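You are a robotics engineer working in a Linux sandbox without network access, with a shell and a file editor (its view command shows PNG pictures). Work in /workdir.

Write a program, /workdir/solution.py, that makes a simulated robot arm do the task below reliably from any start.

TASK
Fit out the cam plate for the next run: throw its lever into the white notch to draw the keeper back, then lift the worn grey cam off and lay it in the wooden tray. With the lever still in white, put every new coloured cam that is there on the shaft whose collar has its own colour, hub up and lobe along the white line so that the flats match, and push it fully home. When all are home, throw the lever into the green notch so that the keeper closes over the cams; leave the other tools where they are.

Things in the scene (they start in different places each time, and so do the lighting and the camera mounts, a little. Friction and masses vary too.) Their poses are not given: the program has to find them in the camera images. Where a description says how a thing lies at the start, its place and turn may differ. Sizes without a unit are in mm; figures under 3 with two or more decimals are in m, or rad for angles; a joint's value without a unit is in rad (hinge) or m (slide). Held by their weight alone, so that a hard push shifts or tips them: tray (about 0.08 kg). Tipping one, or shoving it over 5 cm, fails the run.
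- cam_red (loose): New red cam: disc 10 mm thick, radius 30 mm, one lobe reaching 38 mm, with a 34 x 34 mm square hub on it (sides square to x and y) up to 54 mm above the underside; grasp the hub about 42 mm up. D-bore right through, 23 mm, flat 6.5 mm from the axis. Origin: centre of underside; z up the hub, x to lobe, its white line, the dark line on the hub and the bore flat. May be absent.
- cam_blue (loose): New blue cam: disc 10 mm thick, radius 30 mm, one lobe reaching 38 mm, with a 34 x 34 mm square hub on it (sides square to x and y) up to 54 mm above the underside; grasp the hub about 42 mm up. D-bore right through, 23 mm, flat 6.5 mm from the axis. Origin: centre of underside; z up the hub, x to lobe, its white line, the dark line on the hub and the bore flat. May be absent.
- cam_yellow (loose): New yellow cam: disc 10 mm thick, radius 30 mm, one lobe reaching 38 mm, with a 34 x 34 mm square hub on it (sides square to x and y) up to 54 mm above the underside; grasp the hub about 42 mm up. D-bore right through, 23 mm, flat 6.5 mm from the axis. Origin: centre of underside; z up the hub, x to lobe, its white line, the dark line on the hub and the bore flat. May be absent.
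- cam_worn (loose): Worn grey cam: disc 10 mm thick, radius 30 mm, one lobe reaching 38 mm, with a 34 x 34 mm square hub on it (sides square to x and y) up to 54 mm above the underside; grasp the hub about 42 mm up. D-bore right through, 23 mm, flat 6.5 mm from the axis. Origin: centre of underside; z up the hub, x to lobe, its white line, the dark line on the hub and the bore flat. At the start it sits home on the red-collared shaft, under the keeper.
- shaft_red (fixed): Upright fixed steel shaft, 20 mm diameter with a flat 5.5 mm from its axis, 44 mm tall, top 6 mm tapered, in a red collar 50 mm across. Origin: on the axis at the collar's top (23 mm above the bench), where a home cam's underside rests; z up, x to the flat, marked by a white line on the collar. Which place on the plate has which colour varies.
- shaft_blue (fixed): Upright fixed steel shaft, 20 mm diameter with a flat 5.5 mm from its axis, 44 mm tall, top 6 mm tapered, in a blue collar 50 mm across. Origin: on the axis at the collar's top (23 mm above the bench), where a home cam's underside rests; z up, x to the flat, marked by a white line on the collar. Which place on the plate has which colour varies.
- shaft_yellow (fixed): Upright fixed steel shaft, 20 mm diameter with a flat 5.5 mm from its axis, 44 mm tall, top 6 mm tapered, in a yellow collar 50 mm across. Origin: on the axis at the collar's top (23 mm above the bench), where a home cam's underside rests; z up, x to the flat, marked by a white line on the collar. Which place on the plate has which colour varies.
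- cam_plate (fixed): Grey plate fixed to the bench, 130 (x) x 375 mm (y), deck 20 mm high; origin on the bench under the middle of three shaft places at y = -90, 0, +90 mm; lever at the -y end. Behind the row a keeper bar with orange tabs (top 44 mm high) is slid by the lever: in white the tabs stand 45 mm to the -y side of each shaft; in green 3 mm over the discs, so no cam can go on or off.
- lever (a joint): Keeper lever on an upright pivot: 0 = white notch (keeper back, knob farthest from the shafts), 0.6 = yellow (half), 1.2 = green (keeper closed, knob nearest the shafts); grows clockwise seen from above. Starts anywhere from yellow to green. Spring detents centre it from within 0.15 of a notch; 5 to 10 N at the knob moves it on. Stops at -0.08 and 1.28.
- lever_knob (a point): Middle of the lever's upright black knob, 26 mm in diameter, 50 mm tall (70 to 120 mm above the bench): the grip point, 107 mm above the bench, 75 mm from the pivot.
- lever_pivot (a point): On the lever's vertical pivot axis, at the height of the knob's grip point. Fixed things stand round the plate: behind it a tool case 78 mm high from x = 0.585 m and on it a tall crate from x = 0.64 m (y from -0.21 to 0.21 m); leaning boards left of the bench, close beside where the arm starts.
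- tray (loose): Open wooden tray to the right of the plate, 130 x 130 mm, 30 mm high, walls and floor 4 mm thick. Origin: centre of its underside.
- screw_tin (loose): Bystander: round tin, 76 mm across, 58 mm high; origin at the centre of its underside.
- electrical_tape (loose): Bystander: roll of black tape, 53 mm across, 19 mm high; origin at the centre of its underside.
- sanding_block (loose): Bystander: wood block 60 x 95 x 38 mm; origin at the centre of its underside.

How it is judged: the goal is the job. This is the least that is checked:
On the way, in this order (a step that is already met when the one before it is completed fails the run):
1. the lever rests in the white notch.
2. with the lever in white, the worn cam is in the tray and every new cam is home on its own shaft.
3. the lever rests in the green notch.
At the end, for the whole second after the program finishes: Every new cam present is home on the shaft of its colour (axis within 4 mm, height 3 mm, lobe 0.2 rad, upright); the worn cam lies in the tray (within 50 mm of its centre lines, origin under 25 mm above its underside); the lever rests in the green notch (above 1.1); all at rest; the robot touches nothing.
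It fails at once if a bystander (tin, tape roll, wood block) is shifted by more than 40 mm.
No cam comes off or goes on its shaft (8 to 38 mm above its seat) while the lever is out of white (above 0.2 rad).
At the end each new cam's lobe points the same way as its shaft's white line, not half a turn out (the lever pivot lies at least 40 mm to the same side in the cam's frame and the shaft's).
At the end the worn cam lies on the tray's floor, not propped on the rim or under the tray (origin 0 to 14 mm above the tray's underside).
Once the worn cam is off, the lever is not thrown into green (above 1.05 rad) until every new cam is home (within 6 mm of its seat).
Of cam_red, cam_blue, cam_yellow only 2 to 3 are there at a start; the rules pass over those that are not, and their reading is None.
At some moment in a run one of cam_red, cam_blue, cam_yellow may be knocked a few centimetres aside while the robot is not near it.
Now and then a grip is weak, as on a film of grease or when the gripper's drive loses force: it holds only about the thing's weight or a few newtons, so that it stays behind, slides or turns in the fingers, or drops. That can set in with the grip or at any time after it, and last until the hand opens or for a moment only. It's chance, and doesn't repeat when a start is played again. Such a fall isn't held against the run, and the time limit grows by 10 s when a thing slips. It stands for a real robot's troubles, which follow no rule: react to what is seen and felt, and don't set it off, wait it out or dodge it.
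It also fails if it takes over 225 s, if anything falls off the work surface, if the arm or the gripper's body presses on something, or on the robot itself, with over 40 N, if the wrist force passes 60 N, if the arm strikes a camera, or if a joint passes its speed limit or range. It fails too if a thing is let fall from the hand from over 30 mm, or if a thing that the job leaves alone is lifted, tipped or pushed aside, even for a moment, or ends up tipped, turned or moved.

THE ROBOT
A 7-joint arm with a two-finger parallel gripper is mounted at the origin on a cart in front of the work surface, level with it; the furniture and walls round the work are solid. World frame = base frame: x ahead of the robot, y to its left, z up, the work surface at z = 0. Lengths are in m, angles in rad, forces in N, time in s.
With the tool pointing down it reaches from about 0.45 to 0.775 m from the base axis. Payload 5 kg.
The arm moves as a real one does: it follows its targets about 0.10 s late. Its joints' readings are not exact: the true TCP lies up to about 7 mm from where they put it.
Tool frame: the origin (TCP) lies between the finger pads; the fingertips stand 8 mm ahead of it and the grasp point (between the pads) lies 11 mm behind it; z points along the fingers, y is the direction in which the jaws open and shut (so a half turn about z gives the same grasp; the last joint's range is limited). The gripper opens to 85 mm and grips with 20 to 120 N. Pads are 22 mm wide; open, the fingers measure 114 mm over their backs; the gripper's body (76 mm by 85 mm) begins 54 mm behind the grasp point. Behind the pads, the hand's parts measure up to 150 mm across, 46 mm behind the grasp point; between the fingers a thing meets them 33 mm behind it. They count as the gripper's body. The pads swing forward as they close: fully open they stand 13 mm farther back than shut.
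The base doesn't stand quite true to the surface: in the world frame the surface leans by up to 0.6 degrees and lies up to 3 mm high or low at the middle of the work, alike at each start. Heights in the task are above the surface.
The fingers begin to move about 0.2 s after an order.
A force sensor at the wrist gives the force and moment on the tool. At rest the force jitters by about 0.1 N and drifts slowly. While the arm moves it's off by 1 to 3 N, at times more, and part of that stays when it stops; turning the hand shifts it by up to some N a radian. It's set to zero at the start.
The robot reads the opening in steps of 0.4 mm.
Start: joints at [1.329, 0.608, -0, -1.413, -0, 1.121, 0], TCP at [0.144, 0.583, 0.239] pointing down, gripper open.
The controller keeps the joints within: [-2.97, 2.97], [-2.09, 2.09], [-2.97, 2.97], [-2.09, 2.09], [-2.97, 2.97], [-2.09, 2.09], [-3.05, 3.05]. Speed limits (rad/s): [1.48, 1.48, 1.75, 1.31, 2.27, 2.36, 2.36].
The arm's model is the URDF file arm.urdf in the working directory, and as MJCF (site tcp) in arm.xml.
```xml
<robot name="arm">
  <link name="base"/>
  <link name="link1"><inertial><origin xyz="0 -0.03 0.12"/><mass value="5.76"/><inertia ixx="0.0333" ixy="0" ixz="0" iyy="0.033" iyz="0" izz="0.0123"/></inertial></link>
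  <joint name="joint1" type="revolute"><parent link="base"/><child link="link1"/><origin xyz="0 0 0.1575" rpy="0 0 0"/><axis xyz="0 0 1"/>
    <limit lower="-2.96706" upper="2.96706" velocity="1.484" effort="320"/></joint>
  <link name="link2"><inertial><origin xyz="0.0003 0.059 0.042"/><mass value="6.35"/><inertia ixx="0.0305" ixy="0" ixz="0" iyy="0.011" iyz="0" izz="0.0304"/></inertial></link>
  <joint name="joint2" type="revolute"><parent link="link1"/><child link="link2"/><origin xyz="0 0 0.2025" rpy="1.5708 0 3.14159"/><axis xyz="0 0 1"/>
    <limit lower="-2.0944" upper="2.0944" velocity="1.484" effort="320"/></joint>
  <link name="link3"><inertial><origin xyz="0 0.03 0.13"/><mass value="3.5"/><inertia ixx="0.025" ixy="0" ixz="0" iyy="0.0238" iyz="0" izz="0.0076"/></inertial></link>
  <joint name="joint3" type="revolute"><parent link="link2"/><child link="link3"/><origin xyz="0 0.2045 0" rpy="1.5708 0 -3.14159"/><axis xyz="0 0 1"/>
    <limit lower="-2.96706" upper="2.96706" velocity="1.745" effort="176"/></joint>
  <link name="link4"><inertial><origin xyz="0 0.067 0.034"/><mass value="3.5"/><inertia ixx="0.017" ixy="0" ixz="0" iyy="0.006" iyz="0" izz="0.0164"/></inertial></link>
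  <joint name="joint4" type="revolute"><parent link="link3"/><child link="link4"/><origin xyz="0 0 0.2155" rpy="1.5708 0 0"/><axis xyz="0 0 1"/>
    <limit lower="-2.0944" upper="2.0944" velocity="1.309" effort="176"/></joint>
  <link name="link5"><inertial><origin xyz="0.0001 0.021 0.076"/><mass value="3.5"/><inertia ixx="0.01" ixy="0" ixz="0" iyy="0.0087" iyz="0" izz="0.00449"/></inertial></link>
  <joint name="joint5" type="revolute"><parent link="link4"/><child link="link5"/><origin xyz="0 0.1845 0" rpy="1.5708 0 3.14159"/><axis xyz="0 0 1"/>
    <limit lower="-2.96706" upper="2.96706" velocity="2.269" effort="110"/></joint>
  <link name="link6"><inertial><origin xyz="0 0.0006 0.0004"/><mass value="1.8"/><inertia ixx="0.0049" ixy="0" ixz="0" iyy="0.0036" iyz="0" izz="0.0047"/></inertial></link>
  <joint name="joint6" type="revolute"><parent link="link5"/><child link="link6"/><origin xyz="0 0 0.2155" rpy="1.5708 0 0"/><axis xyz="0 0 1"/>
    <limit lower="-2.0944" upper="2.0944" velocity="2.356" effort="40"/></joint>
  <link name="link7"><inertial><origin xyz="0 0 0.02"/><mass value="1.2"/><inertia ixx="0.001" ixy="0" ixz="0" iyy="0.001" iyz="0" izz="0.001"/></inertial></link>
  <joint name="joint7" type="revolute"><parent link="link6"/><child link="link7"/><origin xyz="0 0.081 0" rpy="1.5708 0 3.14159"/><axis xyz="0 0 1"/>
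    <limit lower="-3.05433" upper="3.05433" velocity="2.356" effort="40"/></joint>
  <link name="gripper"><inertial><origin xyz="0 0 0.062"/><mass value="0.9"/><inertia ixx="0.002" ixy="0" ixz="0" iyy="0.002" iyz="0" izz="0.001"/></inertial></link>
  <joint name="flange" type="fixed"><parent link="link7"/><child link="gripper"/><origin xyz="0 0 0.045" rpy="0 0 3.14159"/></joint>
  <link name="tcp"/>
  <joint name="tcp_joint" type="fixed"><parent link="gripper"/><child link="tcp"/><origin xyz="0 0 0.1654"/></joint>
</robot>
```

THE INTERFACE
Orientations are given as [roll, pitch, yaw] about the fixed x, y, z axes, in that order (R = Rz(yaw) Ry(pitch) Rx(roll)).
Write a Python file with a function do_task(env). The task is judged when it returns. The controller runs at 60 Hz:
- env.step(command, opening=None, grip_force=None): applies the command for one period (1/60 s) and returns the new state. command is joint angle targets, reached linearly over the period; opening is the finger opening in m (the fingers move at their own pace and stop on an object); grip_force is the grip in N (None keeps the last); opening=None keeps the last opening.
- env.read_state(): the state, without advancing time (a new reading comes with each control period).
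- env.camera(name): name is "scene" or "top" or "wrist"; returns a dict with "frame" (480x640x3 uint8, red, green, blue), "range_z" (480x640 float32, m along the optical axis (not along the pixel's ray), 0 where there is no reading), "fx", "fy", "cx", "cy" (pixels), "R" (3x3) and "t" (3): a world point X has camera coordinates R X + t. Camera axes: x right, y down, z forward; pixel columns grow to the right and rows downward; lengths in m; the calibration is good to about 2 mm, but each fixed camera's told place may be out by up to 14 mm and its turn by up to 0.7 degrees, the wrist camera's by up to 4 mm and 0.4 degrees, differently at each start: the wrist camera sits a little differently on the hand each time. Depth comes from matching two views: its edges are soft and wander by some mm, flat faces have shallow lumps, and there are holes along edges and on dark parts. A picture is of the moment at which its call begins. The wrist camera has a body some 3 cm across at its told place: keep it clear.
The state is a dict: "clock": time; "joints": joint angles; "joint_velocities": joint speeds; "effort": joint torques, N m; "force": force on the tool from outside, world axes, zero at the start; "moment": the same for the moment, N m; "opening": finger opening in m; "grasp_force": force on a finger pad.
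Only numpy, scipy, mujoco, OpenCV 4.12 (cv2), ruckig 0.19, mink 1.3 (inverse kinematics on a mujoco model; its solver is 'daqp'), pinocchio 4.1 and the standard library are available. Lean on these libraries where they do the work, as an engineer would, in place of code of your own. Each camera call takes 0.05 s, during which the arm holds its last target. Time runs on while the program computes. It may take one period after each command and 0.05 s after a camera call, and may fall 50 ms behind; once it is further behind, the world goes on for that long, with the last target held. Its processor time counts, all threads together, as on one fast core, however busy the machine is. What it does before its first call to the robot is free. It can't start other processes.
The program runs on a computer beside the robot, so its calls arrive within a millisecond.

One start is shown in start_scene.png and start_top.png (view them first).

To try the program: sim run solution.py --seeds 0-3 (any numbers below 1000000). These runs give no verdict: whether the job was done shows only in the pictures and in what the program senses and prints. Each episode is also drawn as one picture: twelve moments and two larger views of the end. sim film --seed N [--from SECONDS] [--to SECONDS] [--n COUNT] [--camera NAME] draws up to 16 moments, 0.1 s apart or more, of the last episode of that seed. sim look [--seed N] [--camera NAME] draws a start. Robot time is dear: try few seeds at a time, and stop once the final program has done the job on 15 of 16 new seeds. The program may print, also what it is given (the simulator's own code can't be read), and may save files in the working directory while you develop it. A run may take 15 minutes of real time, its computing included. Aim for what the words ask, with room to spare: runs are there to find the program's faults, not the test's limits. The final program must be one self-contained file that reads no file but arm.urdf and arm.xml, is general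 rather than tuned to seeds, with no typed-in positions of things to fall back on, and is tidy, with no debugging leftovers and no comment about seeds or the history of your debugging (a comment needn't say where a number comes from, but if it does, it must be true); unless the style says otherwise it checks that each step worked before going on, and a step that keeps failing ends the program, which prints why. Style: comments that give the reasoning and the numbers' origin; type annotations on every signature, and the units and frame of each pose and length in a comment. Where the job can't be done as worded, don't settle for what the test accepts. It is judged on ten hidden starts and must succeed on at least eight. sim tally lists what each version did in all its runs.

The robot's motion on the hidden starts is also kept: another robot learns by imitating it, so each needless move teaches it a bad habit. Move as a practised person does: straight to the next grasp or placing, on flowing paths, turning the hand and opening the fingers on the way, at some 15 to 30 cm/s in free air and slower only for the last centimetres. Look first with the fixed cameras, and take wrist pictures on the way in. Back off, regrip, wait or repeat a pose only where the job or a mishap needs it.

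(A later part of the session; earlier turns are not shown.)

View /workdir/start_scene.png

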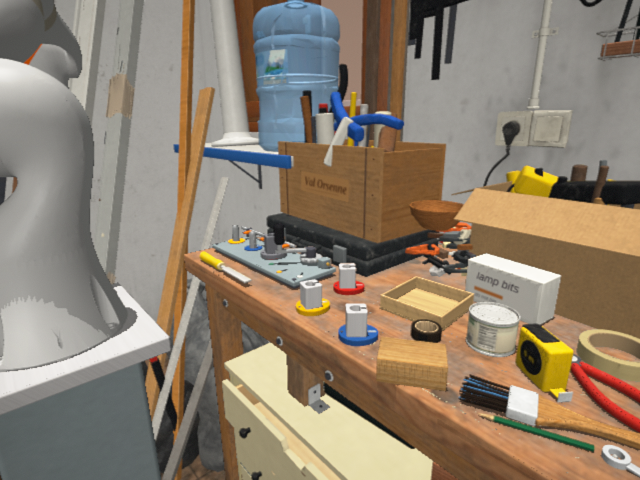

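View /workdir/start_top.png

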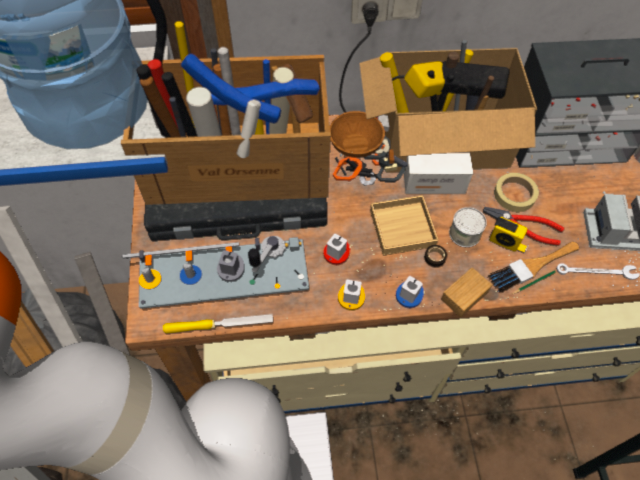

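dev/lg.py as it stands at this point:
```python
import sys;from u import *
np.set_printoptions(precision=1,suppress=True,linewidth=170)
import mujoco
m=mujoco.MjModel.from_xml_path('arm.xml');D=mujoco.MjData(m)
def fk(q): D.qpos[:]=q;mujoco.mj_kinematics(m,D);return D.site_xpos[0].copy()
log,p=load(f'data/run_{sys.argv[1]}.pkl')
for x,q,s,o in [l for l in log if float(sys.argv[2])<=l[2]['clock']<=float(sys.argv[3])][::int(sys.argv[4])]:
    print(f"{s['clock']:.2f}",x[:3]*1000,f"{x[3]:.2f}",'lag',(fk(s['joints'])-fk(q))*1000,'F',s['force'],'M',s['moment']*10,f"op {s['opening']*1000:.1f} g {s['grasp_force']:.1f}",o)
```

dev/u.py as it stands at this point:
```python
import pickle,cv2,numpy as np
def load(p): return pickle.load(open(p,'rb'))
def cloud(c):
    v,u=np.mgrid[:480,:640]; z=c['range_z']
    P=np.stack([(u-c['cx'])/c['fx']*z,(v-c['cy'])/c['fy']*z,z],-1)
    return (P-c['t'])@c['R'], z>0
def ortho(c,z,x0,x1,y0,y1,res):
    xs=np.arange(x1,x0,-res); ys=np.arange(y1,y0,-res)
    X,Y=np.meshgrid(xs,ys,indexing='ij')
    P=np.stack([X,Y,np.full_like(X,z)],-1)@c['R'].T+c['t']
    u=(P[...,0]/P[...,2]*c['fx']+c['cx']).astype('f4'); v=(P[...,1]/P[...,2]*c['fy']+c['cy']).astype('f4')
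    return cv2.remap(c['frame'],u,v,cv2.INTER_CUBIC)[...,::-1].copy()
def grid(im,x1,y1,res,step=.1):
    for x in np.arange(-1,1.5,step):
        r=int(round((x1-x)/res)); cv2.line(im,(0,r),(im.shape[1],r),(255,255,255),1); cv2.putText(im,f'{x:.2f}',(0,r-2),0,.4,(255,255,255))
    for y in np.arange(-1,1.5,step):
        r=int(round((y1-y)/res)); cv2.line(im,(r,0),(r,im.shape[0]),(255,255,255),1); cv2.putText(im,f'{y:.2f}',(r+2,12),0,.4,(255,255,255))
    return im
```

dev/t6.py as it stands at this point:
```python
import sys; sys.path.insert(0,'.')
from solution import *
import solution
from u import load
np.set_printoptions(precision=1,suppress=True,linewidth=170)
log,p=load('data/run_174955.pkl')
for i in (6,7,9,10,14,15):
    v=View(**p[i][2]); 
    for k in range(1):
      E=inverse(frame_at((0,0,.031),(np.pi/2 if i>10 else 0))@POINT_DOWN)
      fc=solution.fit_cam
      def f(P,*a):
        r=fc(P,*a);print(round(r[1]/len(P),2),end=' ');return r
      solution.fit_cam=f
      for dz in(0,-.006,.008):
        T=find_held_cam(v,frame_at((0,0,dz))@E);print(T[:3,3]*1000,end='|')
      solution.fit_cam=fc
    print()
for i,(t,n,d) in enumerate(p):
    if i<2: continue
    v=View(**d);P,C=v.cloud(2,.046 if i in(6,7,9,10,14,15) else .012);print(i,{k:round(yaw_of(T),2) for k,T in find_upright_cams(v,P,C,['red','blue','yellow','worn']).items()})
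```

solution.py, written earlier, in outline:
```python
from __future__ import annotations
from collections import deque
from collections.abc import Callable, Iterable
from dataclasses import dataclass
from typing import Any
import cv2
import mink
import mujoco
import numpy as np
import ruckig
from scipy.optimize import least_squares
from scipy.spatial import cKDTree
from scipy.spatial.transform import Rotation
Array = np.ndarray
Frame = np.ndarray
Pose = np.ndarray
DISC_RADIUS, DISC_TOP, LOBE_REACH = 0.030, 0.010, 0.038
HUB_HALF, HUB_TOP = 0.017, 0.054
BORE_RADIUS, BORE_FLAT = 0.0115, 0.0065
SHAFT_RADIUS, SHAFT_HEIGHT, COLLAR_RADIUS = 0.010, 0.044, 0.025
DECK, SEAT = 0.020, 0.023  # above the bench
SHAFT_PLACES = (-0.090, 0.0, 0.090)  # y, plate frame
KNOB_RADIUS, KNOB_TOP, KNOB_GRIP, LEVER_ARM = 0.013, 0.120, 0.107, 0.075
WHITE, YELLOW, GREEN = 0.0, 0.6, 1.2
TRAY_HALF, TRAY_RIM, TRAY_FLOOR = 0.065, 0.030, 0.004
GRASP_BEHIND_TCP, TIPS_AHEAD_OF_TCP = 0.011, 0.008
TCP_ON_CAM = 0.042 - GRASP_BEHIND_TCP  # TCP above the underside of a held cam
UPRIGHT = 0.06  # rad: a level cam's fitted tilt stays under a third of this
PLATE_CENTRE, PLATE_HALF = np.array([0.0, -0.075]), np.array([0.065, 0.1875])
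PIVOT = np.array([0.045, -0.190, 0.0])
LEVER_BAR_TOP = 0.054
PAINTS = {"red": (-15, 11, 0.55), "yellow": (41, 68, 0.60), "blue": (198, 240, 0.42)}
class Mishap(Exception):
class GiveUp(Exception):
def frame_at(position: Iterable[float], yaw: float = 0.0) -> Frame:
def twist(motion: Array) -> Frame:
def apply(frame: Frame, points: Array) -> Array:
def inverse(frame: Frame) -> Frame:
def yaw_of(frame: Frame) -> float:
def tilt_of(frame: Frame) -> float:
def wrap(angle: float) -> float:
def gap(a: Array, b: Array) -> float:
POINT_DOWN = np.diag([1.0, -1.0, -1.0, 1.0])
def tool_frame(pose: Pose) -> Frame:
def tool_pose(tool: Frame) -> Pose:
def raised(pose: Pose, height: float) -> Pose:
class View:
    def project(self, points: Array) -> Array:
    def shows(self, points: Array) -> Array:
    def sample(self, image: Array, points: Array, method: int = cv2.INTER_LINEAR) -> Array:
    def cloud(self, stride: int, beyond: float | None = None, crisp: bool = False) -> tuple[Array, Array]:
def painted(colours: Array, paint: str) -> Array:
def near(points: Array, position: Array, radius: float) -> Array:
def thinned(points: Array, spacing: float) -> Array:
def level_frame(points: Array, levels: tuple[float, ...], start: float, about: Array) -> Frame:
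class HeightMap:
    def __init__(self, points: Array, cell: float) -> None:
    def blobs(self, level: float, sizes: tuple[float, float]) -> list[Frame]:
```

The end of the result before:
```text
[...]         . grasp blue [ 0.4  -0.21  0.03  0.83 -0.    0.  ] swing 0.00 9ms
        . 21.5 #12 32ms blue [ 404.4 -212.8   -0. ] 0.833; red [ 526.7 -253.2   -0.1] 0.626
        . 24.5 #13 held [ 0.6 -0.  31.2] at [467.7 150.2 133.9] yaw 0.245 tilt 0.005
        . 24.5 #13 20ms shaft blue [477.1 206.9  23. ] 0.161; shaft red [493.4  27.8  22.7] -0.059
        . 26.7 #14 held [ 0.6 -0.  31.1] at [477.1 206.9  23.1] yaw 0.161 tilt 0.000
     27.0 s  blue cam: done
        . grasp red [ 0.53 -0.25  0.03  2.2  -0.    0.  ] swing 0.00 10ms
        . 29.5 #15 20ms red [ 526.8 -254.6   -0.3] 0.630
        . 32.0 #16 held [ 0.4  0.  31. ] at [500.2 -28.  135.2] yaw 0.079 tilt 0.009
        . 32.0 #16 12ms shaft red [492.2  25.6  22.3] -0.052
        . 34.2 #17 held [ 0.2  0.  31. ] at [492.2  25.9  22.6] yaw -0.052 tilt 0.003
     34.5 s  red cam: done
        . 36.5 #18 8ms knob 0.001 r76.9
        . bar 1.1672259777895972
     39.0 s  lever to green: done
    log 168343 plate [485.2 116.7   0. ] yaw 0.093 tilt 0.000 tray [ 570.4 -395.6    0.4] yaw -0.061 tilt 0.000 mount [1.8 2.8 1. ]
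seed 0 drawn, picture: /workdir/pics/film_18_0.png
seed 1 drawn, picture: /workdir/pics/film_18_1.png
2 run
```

```bash
cd /workdir; cat > dev/inject.py <<'E'

# ---- development fault injection: drop each cam once, somewhere along its carry
_rng=np.random.default_rng()
_st=_Env.step
_inj={'until':-1,'done':0,'y':None,'n':-1}
def _step(s,q,o=None,g=None):
    j=_J[0];a=j.arm;t=a.state['clock']
    if len(j.done)!=_inj['n']: _inj.update(n=len(j.done),y=float(_rng.uniform(*YRANGE)),done=0)
    if a.held_width and a.held_width>.03 and not _inj['done'] and abs(a.pose[1]-_inj['y'])<.004 and a.pose[2]>.1:
        _inj.update(done=1,until=t+.22); print('INJECT',round(t,2),a.pose.round(3))
    if t<_inj['until']: o=.037
    return _st(s,q,o,g)
_Env.step=_step
E
(cat dev/run.py; echo "YRANGE=(-.26,-.05)"; cat dev/inject.py) > dev/drop.py; sim run dev/drop.py --seeds 7-7
```

```text
seed 7: stopped at 102.72 s: the program stopped with an error, or used up its computing time (102.72 s, 1.58 s of it while the program computed)
  peaks (forces smoothed over 0.04 s; joint_speed as a share of its limit): {'wrist_N': 19.22, 'joint_speed': 0.78}
  printed:
    Traceback (most recent call last):
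      File "/workdir/dev/drop.py", line 1497, in do_task
        _pk.dump((e.log,[(t,n,v.__dict__) for t,n,v in e.pics]),open(f'/workdir/data/run_{key}.pkl','wb'))
        ~~~~~~~~^^^^^^^^^^^^^^^^^^^^^^^^^^^^^^^^^^^^^^^^^^^^^^^^^^^^^^^^^^^^^^^^^^^^^^^^^^^^^^^^^^^^^^^^^^
    OSError: [Errno 27] File too large
        . 2.7 #2 32ms knob 1.229 r75.7; shaft blue [488.5 114.3  22.9] -0.402; shaft yellow [483.8  24.8  22.9] 0.028; worn [492.9 204.9  22.7] 0.500
      2.7 s  measure the plate: done
        . 3.5 #3 48ms blue [ 443.6 -199.7   -1.1] 0.227; knob 1.194 r75.1; shaft yellow [482.9  23.7  22.5] 0.038; worn [492.3 203.4  22.4] 0.474
        . bar 0.0078037590704979065
      6.1 s  lever to white: done
        . grasp worn [ 0.49  0.2   0.05 -2.67 -0.    0.  ] swing 0.00 9ms
        . 9.4 #5 16ms 
      9.4 s  worn cam: it isn't where it was last seen
        . 9.8 #6 28ms worn [494.2 205.1  23.3] 0.473
        . grasp worn [ 0.49  0.21  0.05 -2.67 -0.    0.  ] swing 0.00 12ms
        . 10.0 #7 28ms worn [494.2 205.3  23.3] 0.491
    INJECT 12.71 [ 0.544 -0.049  0.124 -2.333  0.     0.   ]
     13.2 s  worn cam: it slipped out of the fingers
        . 13.8 #8 24ms blue [ 442.4 -201.9   -1.8] 0.231
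        . 16.1 #9 35ms blue [ 441.7 -201.8   -0.9] 0.242; knob -0.015 r77.7; red [ 464.6 -297.9   -0.2] -0.084
        . #9 fallen [ 542.4 -125.3   31.4] yaw 0.012 tilt 0.608 0.82
        . grasp worn [ 0.57 -0.13  0.06 -3.16  0.04 -0.19] swing 0.80 20ms
        . rest worn [ 0.4  -0.35  0.04 -2.62  0.4  -0.69] 19ms
     27.9 s  worn cam: the bench wasn't felt
        . rest worn [ 0.4  -0.35  0.04 -2.62  0.4  -0.69] 13ms
     30.9 s  worn cam: it had to be set down for a better grasp
        . 36.4 #11 28ms blue [ 439.3 -202.2   -2.4] 0.238; red [ 441.9 -305.8   -1.8] 0.120
        . #11 fallen [ 414.8 -341.2   29.8] yaw -2.563 tilt 1.839 0.48
        . grasp worn [ 0.38 -0.36  0.02  0.53  0.46 -0.76] swing 0.95 8ms
        . rest worn [ 0.41 -0.38  0.04 -2.09  0.82 -0.48] 22ms
     48.0 s  worn cam: it had to be set down for a better grasp
        . 53.3 #13 40ms blue [ 438.8 -202.4   -2.7] 0.204; red [ 442.  -306.1   -2. ] 0.121; worn [ 407.4 -382.7   -1.1] -2.090
        . grasp worn [ 0.41 -0.38  0.03 -0.52 -0.    0.  ] swing 0.00 8ms
        . 54.1 #14 28ms red [ 442.6 -305.    -1.8] 0.126; worn [ 408.5 -381.5   -1.2] -2.091
        . 56.2 #15 held [ 0.3  0.  31.3] at [ 530.3 -340.    78.7] yaw -2.498 tilt 0.004
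        . 56.2 #15 8ms 
        . 57.5 #16 held [ 0.5  0.  31.3] at [ 588.7 -316.7    2.5] yaw -2.721 tilt 0.003
     57.8 s  worn cam: done
        . grasp blue [ 0.44 -0.2   0.03  0.2  -0.    0.  ] swing 0.00 9ms
        . 59.9 #17 32ms blue [ 441.6 -200.6   -1.3] 0.242; red [ 444.5 -303.9   -0.9] 0.143
     61.2 s  blue cam: it slipped out of the fingers
        . 61.8 #18 32ms blue [ 441.7 -200.4   -1.1] 0.265; red [ 444.7 -304.    -0.6] 0.148
        . grasp blue [ 0.44 -0.2   0.03  0.26 -0.    0.  ] swing 0.00 12ms
        . 62.0 #19 32ms blue [ 441.8 -200.9   -1.2] 0.257; red [ 444.8 -304.1   -0.6] 0.141
    INJECT 64.28 [ 0.454 -0.12   0.167  0.087  0.     0.   ]
     64.8 s  blue cam: it slipped out of the fingers
        . 65.4 #20 44ms blue [450.8 -19.6  19.5] -0.494; knob 0.024 r72.7; shaft blue [488.2 114.1  22.8] -0.402; shaft red [492.8 203.8  22.9] 0.471; shaft yellow [483.7  24.5  22.8] 0.035
        . grasp blue [ 0.45 -0.02  0.05  1.08 -0.    0.  ] swing 0.00 12ms
        . 66.8 #21 28ms blue [450.2 -20.3  19.1] -0.492; shaft yellow [483.1  24.3  22.1] 0.029
        . 68.6 #22 held [ 1.   0.  31.3] at [473.   59.9 106.7] yaw -0.439 tilt 0.000
        . 68.6 #22 16ms shaft blue [488.5 114.6  22.5] -0.412
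        . 70.8 #23 held [ 0.9  0.  31.2] at [488.5 114.5  22.6] yaw -0.412 tilt 0.002
     71.1 s  blue cam: done
        . grasp red [ 0.44 -0.3   0.03  0.14 -0.    0.  ] swing 0.00 10ms
        . 73.4 #24 20ms red [ 443.8 -305.    -1.2] 0.118
    INJECT 75.28 [ 0.455 -0.193  0.167  0.195  0.     0.   ]
        . 76.7 #25 held [-4.9 -0.  51.3] at [483.6 146.6 113.6] yaw 0.432 tilt 0.162
        . 76.7 #25 16ms shaft red [493.8 204.6  23.2] 0.469; shaft yellow [484.5  25.5  23.1] 0.027
        . 80.8 #26 held [-4.9 -0.  50.9] at [494.  204.7  71. ] yaw 0.469 tilt 0.001
     80.8 s  red cam: it stopped short of its place
        . 82.8 #27 16ms shaft red [493.8 204.6  23.4] 0.468; shaft yellow [484.5  25.4  23.1] 0.028
        . 83.6 #28 held [-5.1 -0.  51.3] at [484.4 182.5 138.4] yaw 0.299 tilt 0.068
        . 83.6 #28 12ms 
        . 85.8 #29 held [-4.6 -0.  51.4] at [494.3 204.8  70.6] yaw 0.468 tilt 0.013
     85.8 s  red cam: it stopped short of its place
        . 87.9 #30 20ms shaft red [493.8 204.6  23.4] 0.466; shaft yellow [484.5  25.3  23.1] 0.030
        . 88.6 #31 held [-4.9 -0.  51.4] at [484.8 183.4 138.3] yaw 0.305 tilt 0.068
        . 88.6 #31 12ms 
        . 89.8 #32 held [-4.7 -0.  51.4] at [494.  204.7  70.3] yaw 0.466 tilt 0.009
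     89.8 s  red cam: it stopped short of its place
        . 91.8 #33 20ms shaft red [493.8 204.5  23.4] 0.468; shaft yellow [484.4  25.3  23. ] 0.031
        . 92.5 #34 held [-4.8 -0.  51.6] at [484.8 183.3 138.1] yaw 0.304 tilt 0.062
        . 92.5 #34 12ms 
        . 94.6 #35 held [-5.1 -0.  51.2] at [493.5 204.4  70.7] yaw 0.468 tilt 0.008
     94.6 s  red cam: it stopped short of its place
        . 96.6 #36 16ms shaft red [493.8 204.5  23.4] 0.467; shaft yellow [484.5  25.3  23.1] 0.030
        . 97.4 #37 held [-5.1 -0.  51. ] at [485.1 183.9 138.7] yaw 0.308 tilt 0.063
        . 97.4 #37 12ms 
        . 98.5 #38 held [-4.9 -0.  51.4] at [494.  204.7  70.4] yaw 0.467 tilt 0.008
     98.5 s  red cam: it stopped short of its place
        . 100.6 #39 20ms shaft red [493.8 204.5  23.4] 0.467; shaft yellow [484.4  25.3  23. ] 0.030
        . 101.3 #40 held [-4.8 -0.  51.2] at [484.8 182.8 138.6] yaw 0.300 tilt 0.062
        . 101.3 #40 12ms 
        . 102.5 #41 held [-4.9 -0.  51.2] at [493.8 204.6  70.3] yaw 0.467 tilt 0.003
    102.5 s  red cam: it stopped short of its place
    Stopped: red cam failed 6 times
    log 169038 plate [488.5 114.3   0. ] yaw -0.052 tilt 0.000 tray [ 600.7 -316.5   -1.5] yaw -0.061 tilt 0.000 mount [0.3 1.3 1. ]
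seed 7 drawn, picture: /workdir/pics/film_19_7.png
1 run
```

View /workdir/pics/film_19_7.png

```bash
cd /workdir; wc -l solution.py; ls -la data/*169038*; sim film --seed 7 --from 12.5 --to 50 --n 16 --camera scene;  sim film --seed 7 --from 17 --to 33 --n 16 --camera wrist
```

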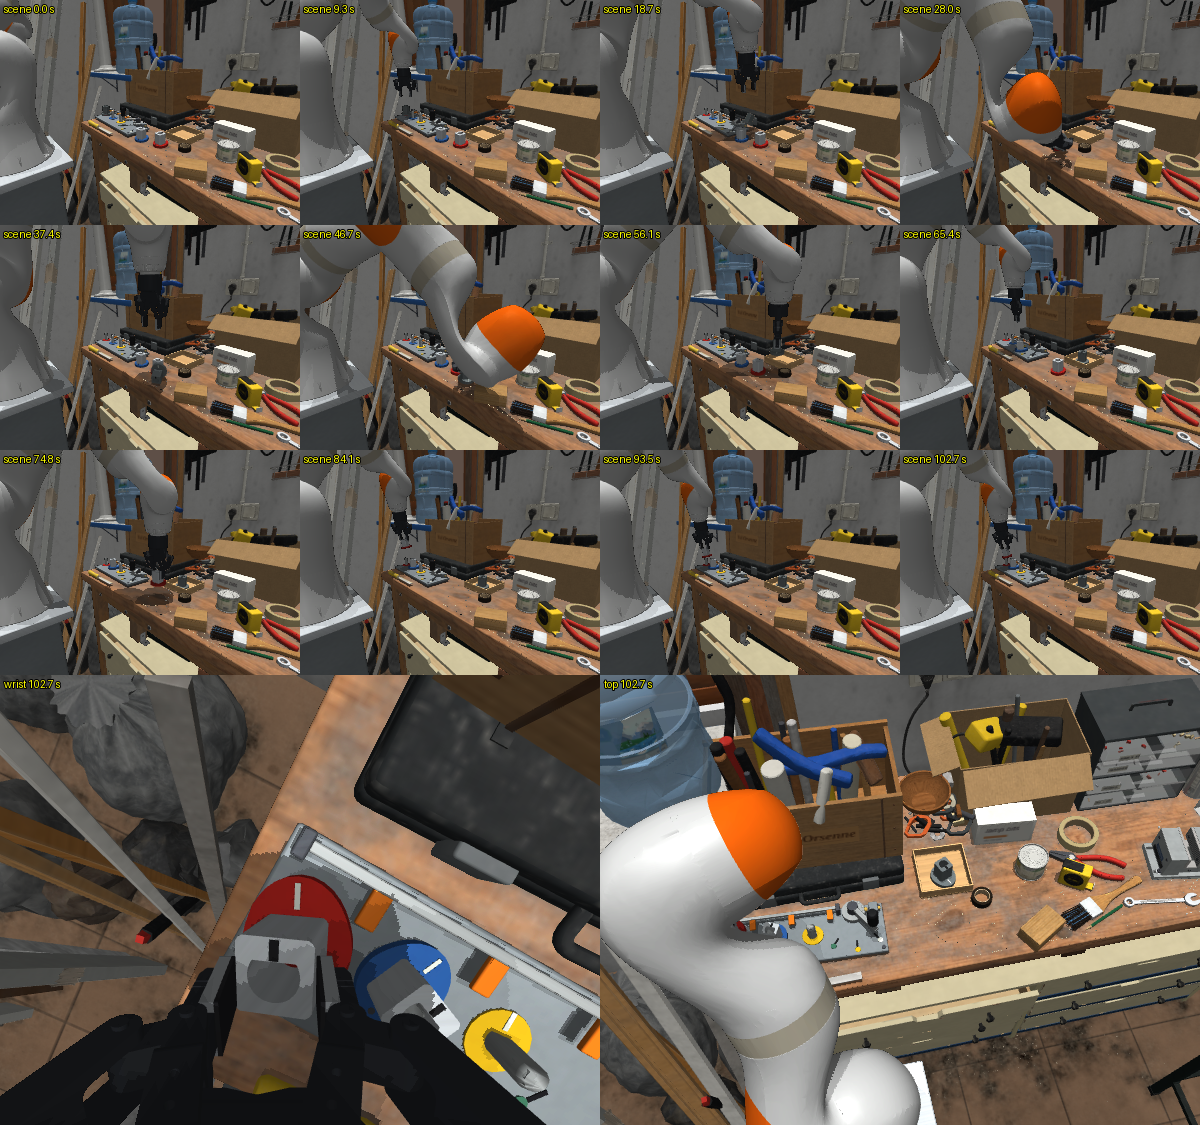

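```text
1433 solution.py
-rw-r--r-- 1 agent agent   407518 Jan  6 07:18 data/job_169038.pkl
-rw-r--r-- 1 agent agent 67108864 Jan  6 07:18 data/run_169038.pkl
picture: /workdir/pics/part_0_7.png
picture: /workdir/pics/part_1_7.png
```

View /workdir/pics/part_1_7.png

```bash
cd /workdir; wc -l dev/p?_*.py; grep -E "^\s*def " solution.py | sort | uniq -d; cat > dev/fix.py <<'E'
import pickle,numpy as np
u=pickle._Unpickler(open('data/run_169038.pkl','rb'))
try:u.load()
except Exception as e: print(type(e))
L=[v for v in u.memo.values() if isinstance(v,list) and len(v)>1000][0]
P=[v for v in u.memo.values() if isinstance(v,tuple) and len(v)==3 and isinstance(v[1],str) and v[1] in('top','wrist')]
print(len(L),len(P));pickle.dump((L,P),open('data/run_1.pkl','wb'))
E
python dev/fix.py; python dev/lg.py 1 78 80.9 8; python dev/lg.py 1 25 31 15
cat > dev/pv.py <<'E'
import sys;from u import *
log,p=load(f'data/run_{sys.argv[1]}.pkl')
ims=[p[int(i)][2]['rgb'][...,::-1] for i in sys.argv[2:]]
while len(ims)%3: ims.append(ims[0]*0)
cv2.imwrite('pics/b.png',np.vstack([np.hstack(ims[i:i+3]) for i in range(0,len(ims),3)]))
E
python dev/pv.py 1 5 8 9 11 25 26
```

View /workdir/pics/b.png

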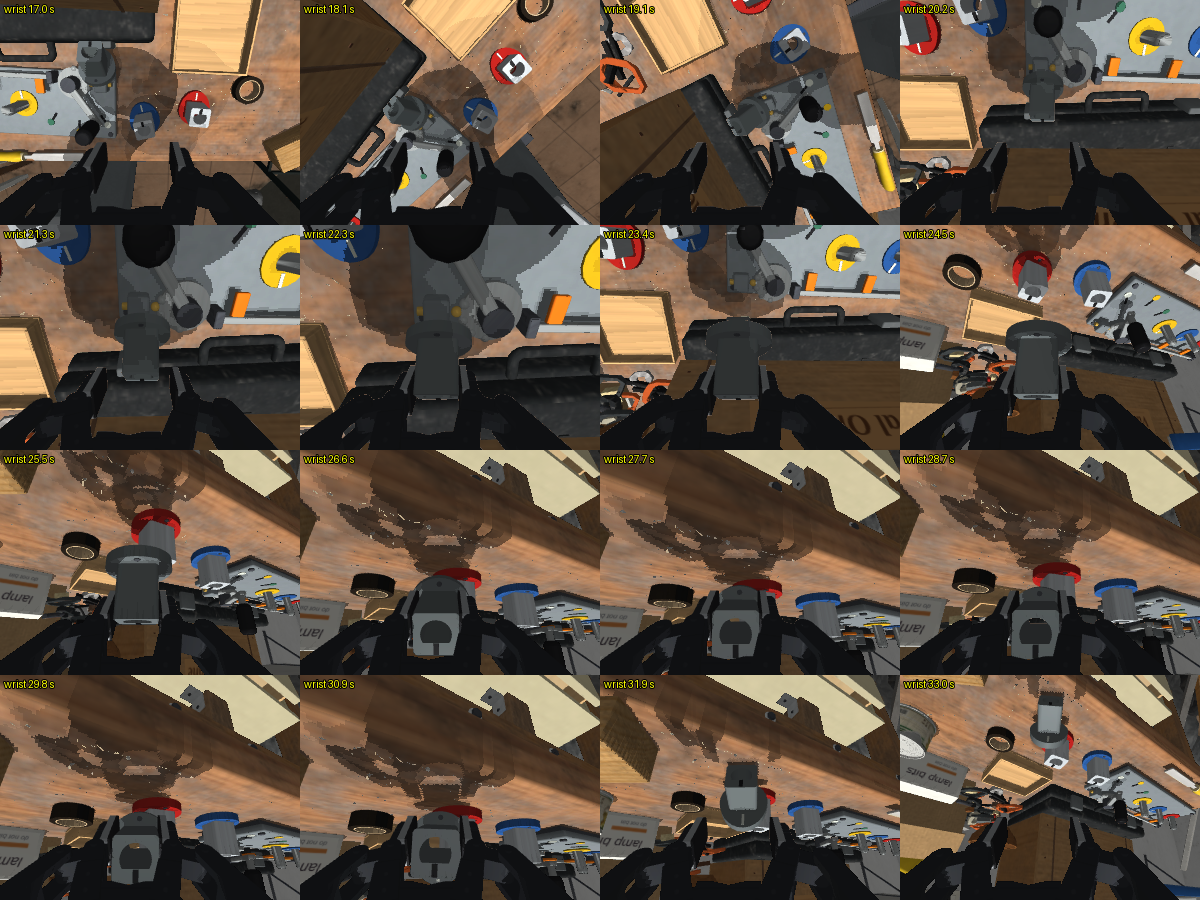

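```text
  137 dev/p1_head.py
  422 dev/p2_vision.py
  259 dev/p3_arm.py
  615 dev/p4_job.py
 1433 total
    def __init__(self, env: Any) -> None:
    def end(self) -> float:
<class 'EOFError'>
5942 29
78.00 [490.7 203.1 122.3] 0.47 lag [-0.   0.  -0.1] F [-0.4  0.1  0.5] M [1.  2.5 0.2] op 34.4 g 23.2 0.0
78.13 [490.7 203.1 121.4] 0.47 lag [0.  0.1 0.8] F [-0.4 -0.5  2.9] M [0.4 1.8 0.1] op 34.4 g 23.5 0.0
78.27 [490.7 203.1 122.2] 0.47 lag [0.  0.1 0. ] F [-0.4  0.   0.1] M [0.8 2.4 0.2] op 34.4 g 23.2 0.0
78.40 [490.7 203.1 122.3] 0.47 lag [ 0.1  0.1 -0.3] F [-1.1 -0.4  5.6] M [0.5 1.6 0.2] op 34.4 g 23.7 0.0
78.53 [490.7 203.1 122.2] 0.47 lag [0.  0.1 0.1] F [-0.3  0.   0.3] M [0.6 2.3 0.2] op 34.4 g 23.2 0.0
78.67 [490.7 203.1 122.3] 0.47 lag [ 0.1  0.1 -0.3] F [-0.3 -0.4  5.1] M [0.6 1.5 0.1] op 34.4 g 23.7 0.0
78.80 [490.7 203.1 122.1] 0.47 lag [0.  0.1 0.1] F [-0.5 -0.1  0.6] M [0.6 2.1 0.1] op 34.4 g 23.2 0.0
78.93 [490.7 203.1 122.3] 0.47 lag [ 0.1  0.  -0.3] F [-0.6 -0.4  4.5] M [0.6 1.9 0.1] op 34.4 g 23.6 0.0
79.07 [490.7 203.1 122. ] 0.47 lag [0.1 0.1 0.3] F [-0.3  0.   0.5] M [0.7 2.2 0.2] op 34.4 g 23.2 0.0
79.20 [490.7 203.1 122.3] 0.47 lag [ 0.1  0.1 -0.3] F [-0.7 -0.2  3.6] M [0.9 2.2 0.2] op 34.4 g 23.5 0.0
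79.33 [490.7 203.1 121.9] 0.47 lag [0.  0.1 0.3] F [-0.5  0.1  0.5] M [0.7 2.2 0.2] op 34.4 g 23.2 0.0
79.47 [490.7 203.1 122.2] 0.47 lag [ 0.   0.  -0.2] F [-0.4 -0.1  2.2] M [0.9 2.3 0.3] op 34.4 g 23.3 0.0
79.60 [490.7 203.1 121.8] 0.47 lag [0.1 0.1 0.4] F [-0.5 -0.   1.5] M [0.7 2.1 0.2] op 34.4 g 23.3 0.0
79.73 [490.7 203.1 122.2] 0.47 lag [ 0.1  0.1 -0.1] F [-0.1  0.1  1.5] M [0.8 2.3 0.3] op 34.4 g 23.3 0.0
79.87 [490.7 203.1 121.7] 0.47 lag [0.  0.1 0.4] F [-0.   0.1  1.5] M [0.7 1.9 0.1] op 34.4 g 23.3 0.0
80.00 [490.7 203.1 122.2] 0.47 lag [ 0.1  0.1 -0.1] F [0.1 0.3 1.6] M [0.9 2.2 0.1] op 34.4 g 23.3 0.0
80.13 [490.7 203.1 121.7] 0.47 lag [0.  0.1 0.4] F [-0.1  0.3  1.7] M [0.8 1.9 0.1] op 34.4 g 23.3 0.0
80.27 [490.7 203.1 122.2] 0.47 lag [ 0.  0. -0.] F [-0.   0.4  1.2] M [0.9 2.1 0.2] op 34.4 g 23.3 0.0
80.40 [490.7 203.1 122. ] 0.47 lag [0.  0.1 0.1] F [0.1 0.2 1.8] M [0.8 1.8 0.1] op 34.4 g 23.3 0.0
80.53 [490.7 203.1 121.9] 0.47 lag [0.  0.1 0.1] F [-0.2 -0.2  3.5] M [0.7 1.8 0.1] op 34.4 g 23.5 0.0
80.67 [490.7 203.1 121.8] 0.47 lag [0.1 0.1 0.2] F [-0.1 -0.2  4.7] M [0.7 1.8 0. ] op 34.4 g 23.6 0.0
80.80 [490.7 203.1 121.8] 0.47 lag [0.1 0.1 0.2] F [-0.5 -0.2  5.7] M [ 0.8  1.7 -0. ] op 34.4 g 23.7 0.0
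25.01 [ 395.4 -351.8  180.6] -2.62 lag [0.  0.1 6.7] F [-0.7 -0.2 -0.6] M [-5.1  8.7 -0.2] op 33.6 g 27.1 0.0
25.26 [ 395.4 -351.8  135.4] -2.62 lag [-0.   0.  18.4] F [-0.9 -0.   0.1] M [-5.2  9.  -0.1] op 33.6 g 27.1 0.0
25.51 [ 395.4 -351.8   85.4] -2.62 lag [-0.1  0.1 18.6] F [ 0.1  0.2 -1.5] M [-5.3  9.3 -0.1] op 33.6 g 27.1 0.0
25.76 [ 395.4 -351.8   53.3] -2.62 lag [0.2 0.1 8. ] F [-3.2 -1.6  9.4] M [ 5.5 -7.2 -0.3] op 33.6 g 32.0 0.0
26.01 [ 395.4 -351.8   50.1] -2.62 lag [0.2 0.  1.5] F [-3.  -1.8  9.8] M [ 5.2 -6.8 -0.1] op 33.6 g 32.8 0.0
26.26 [ 395.4 -351.8   47.1] -2.62 lag [ 0.2 -0.   1.6] F [-2.3 -1.5  9.2] M [ 4.4 -5.5 -0.1] op 33.6 g 33.0 0.0
26.51 [ 395.4 -351.8   44.1] -2.62 lag [ 0.2 -0.   1.5] F [-2.4 -1.5  9.2] M [ 4.4 -5.7 -0.2] op 33.6 g 33.3 0.0
26.76 [ 395.4 -351.8   41.1] -2.62 lag [0.2 0.  1.5] F [-3.3 -1.7  9.6] M [ 5.  -6.6 -0.1] op 33.6 g 33.7 0.0
27.01 [ 395.4 -351.8   38.1] -2.62 lag [0.2 0.  1.5] F [-2.2 -1.3  8.9] M [ 4.4 -5.3  0.1] op 33.6 g 33.9 0.0
27.26 [ 395.4 -351.8   35.1] -2.62 lag [0.2 0.1 1.5] F [-2.6 -2.   9.5] M [ 4.8 -6.1  0. ] op 33.6 g 34.2 0.0
27.51 [ 395.4 -351.8   32.1] -2.62 lag [0.3 0.1 1.6] F [-1.4 -0.1  9.7] M [ 5.8 -7.4  0.1] op 33.6 g 34.6 0.0
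27.76 [ 395.4 -351.8   29.1] -2.62 lag [0.3 0.1 1.6] F [-0.  -0.2  9.1] M [ 5.6 -7.7 -0. ] op 33.6 g 34.8 0.0
28.01 [ 395.5 -351.8   29.3] -2.62 lag [0.2 0.1 0.1] F [0.  0.2 4.6] M [ 1.8 -1.   0.6] op 33.6 g 34.7 0.0
28.26 [ 395.4 -351.8   33.1] -2.62 lag [ 0.1  0.  -3. ] F [-0.3  0.3 -1.3] M [-4.5  7.9 -0.1] op 33.6 g 34.2 0.0
28.51 [ 395.4 -351.8   50.8] -2.62 lag [-0.  -0.1 -5.5] F [-0.7  0.2 -1. ] M [-5.2  9.2 -0.1] op 33.6 g 34.2 0.0
28.76 [ 395.4 -351.8   51.1] -2.62 lag [-0.  -0.1  0.5] F [-0.5 -0.1 -1.5] M [-5.3  9.3 -0.1] op 33.6 g 34.2 0.0
29.01 [ 395.4 -351.8   48.1] -2.62 lag [-0.1 -0.   1.1] F [-0.8 -0.4 -1.9] M [-5.3  9.5 -0.1] op 33.6 g 34.2 0.0
29.26 [ 395.4 -351.8   45.1] -2.62 lag [-0.1 -0.   1. ] F [-0.3 -0.  -1.7] M [-5.3  9.4 -0.1] op 33.6 g 34.2 0.0
29.51 [ 395.4 -351.8   42.1] -2.62 lag [-0.1 -0.   1. ] F [-0.2  0.4 -1.5] M [-5.4  9.4  0. ] op 33.6 g 34.2 0.0
29.76 [ 395.4 -351.8   39.1] -2.62 lag [-0.1  0.   1. ] F [-0.7 -0.3 -1.6] M [-5.4  9.4 -0.1] op 33.6 g 34.2 0.0
30.01 [ 395.4 -351.8   36.1] -2.62 lag [-0.  -0.   1.1] F [-0.2  0.  -1.5] M [-5.3  9.5 -0. ] op 33.6 g 34.2 0.0
30.26 [ 395.4 -351.8   33.1] -2.62 lag [-0.1 -0.   1. ] F [-0.6 -0.  -1.4] M [-5.3  9.4 -0.1] op 33.6 g 34.2 0.0
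30.51 [ 395.4 -351.8   30.1] -2.62 lag [-0.1 -0.   1.1] F [-0.5  0.1 -1.3] M [-5.3  9.4 -0. ] op 33.6 g 34.2 0.0
30.76 [ 395.4 -351.8   30.2] -2.62 lag [ 0.   0.  -0.2] F [-1.2  0.1  0.7] M [-2.9  6.5  0.5] op 33.6 g 34.5 0.054
```

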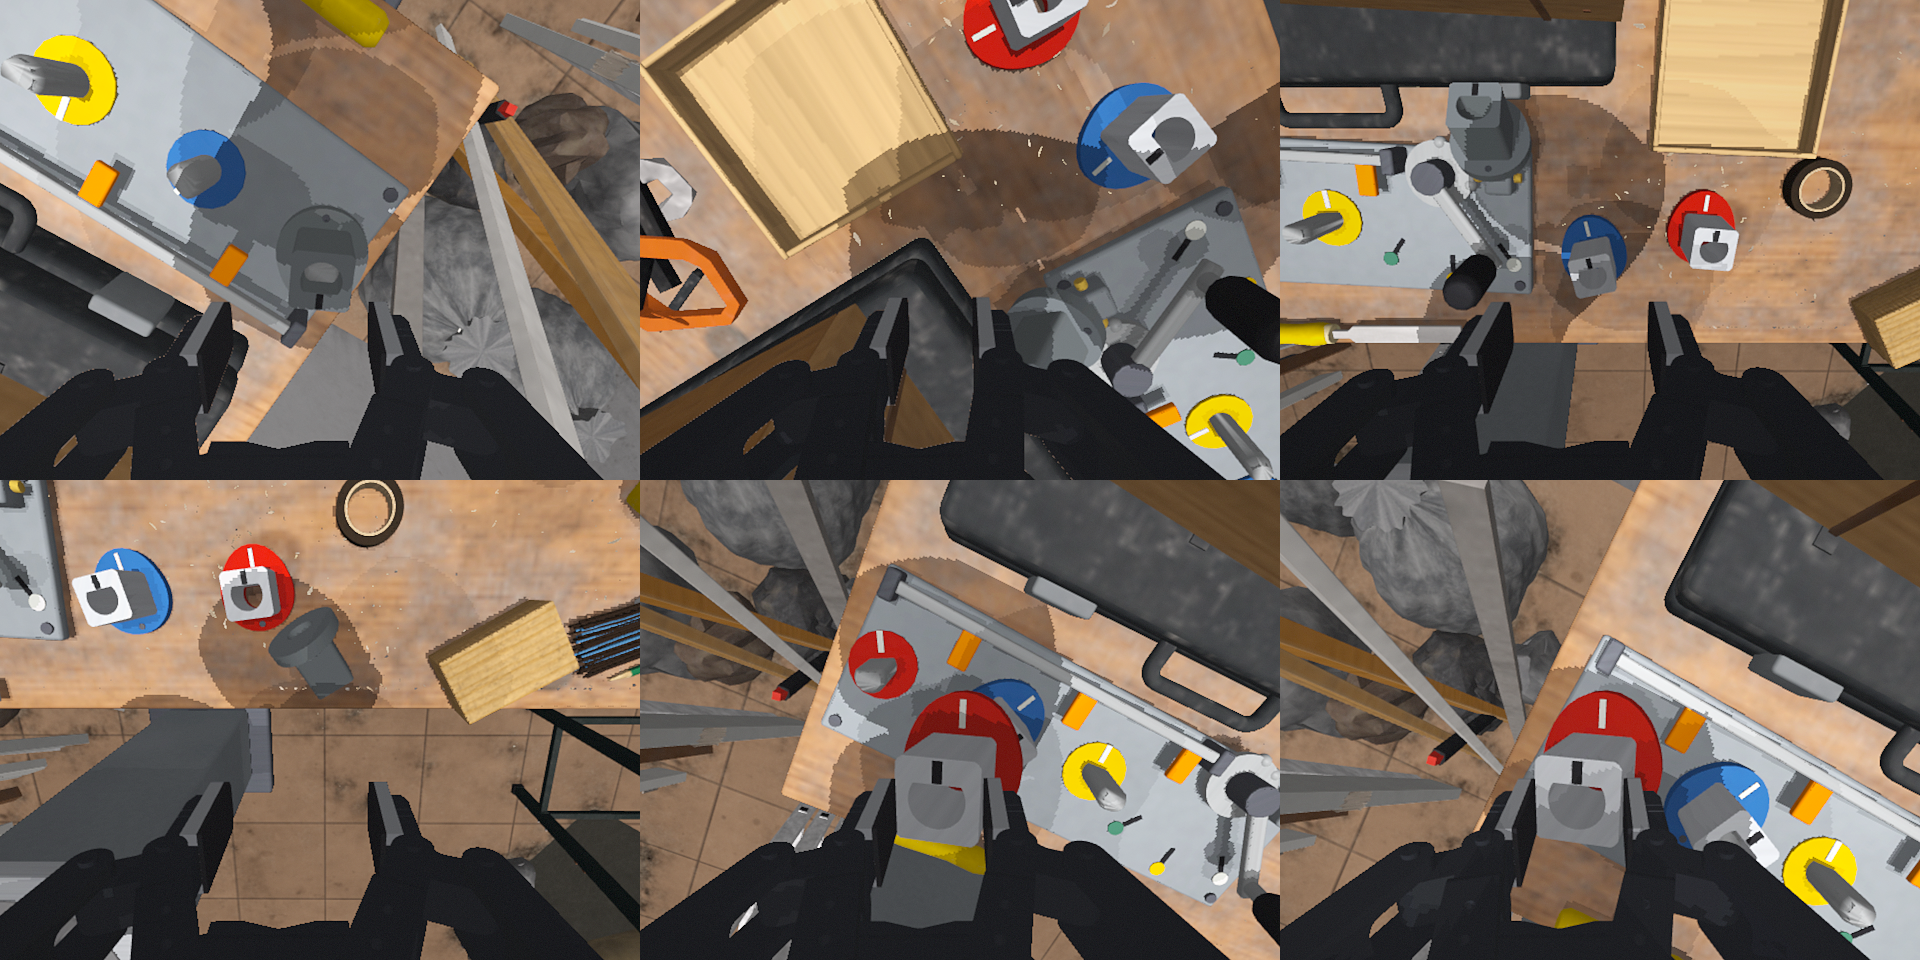

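```bash
cd /workdir; cat > dev/t6.py <<'E'
import sys; sys.path.insert(0,'.')
from solution import *
from u import load
np.set_printoptions(precision=3,suppress=True,linewidth=170)
log,p=load('data/run_1.pkl')
im=np.full((900,1800,3),255,'u1')
for n,i in enumerate((22,25,26)):
    v=View(**p[i][2]); E=inverse(frame_at((0,0,.031),np.pi/2*(i==22))@POINT_DOWN)
    T=find_held_cam(v,E);P=apply(inverse(v.tool),v.cloud(1)[0]);x,y,z=P.T
    P=P[(abs(y)<.014)&(abs(x)<.06)&(z>-.042)&(z<.08)]
    T2,k=fit_cam(P,T,list(range(6)),(.006,.003,.002));print(T[:3,3]*1000,T2[:3,3]*1000,k/len(P),Rotation.from_matrix((inverse(T)@T2)[:3,:3]).as_rotvec(),Rotation.from_matrix((T@inverse(E))[:3,:3]).as_rotvec())
    for q,c in((P,(0,0,0)),(apply(T,CAM_POINTS),(0,0,255))):
        for a in q: cv2.circle(im,(int(300+600*n+a[0]*6000),int(300+a[2]*6000)),1 if c[2]==0 else 2,c,-1)
cv2.imwrite('pics/a.png',im)
v=View(**p[5][2]);P,C=v.cloud(2,.012);tall=P[(P[:,2]>.035)&(P[:,2]<.14)];H=HeightMap(tall,.002)
for l in(.046,.057,.068): print([(t[:3,3]) for t in H.blobs(l,(.02,.06))],len(H.blobs(l,(.029,.042))))
t=H.blobs(.068,(.029,.06))[0];cam=t@frame_at((0,0,-HUB_TOP));k=near(P,cam[:3,3],.045);print(disc_paint(P[k],C[k],cam),v.tool[:3,3])
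E
python dev/t6.py
```

View /workdir/pics/a.png

```text
[ 1.003  0.    31.313] [ 0.981 -0.006 31.129] 0.9409669211195929 [ 0.001 -0.006 -0.022] [0. 0. 0.]
[-4.937 -0.    51.329] [-4.811  9.836 51.254] 0.9555836227765498 [-0.206 -0.006 -0.031] [-0.    -0.162 -0.   ]
[-4.807 -0.    51.305] [-4.592  9.717 51.263] 0.9509221631759925 [-0.202 -0.008 -0.032] [-0.    -0.161 -0.   ]
[array([0.49 , 0.115, 0.067]), array([0.498, 0.209, 0.078]), array([0.486, 0.023, 0.066])] 0
[array([0.496, 0.207, 0.078])] 0
[array([0.495, 0.205, 0.078])] 0
worn [0.492 0.195 0.136]
```

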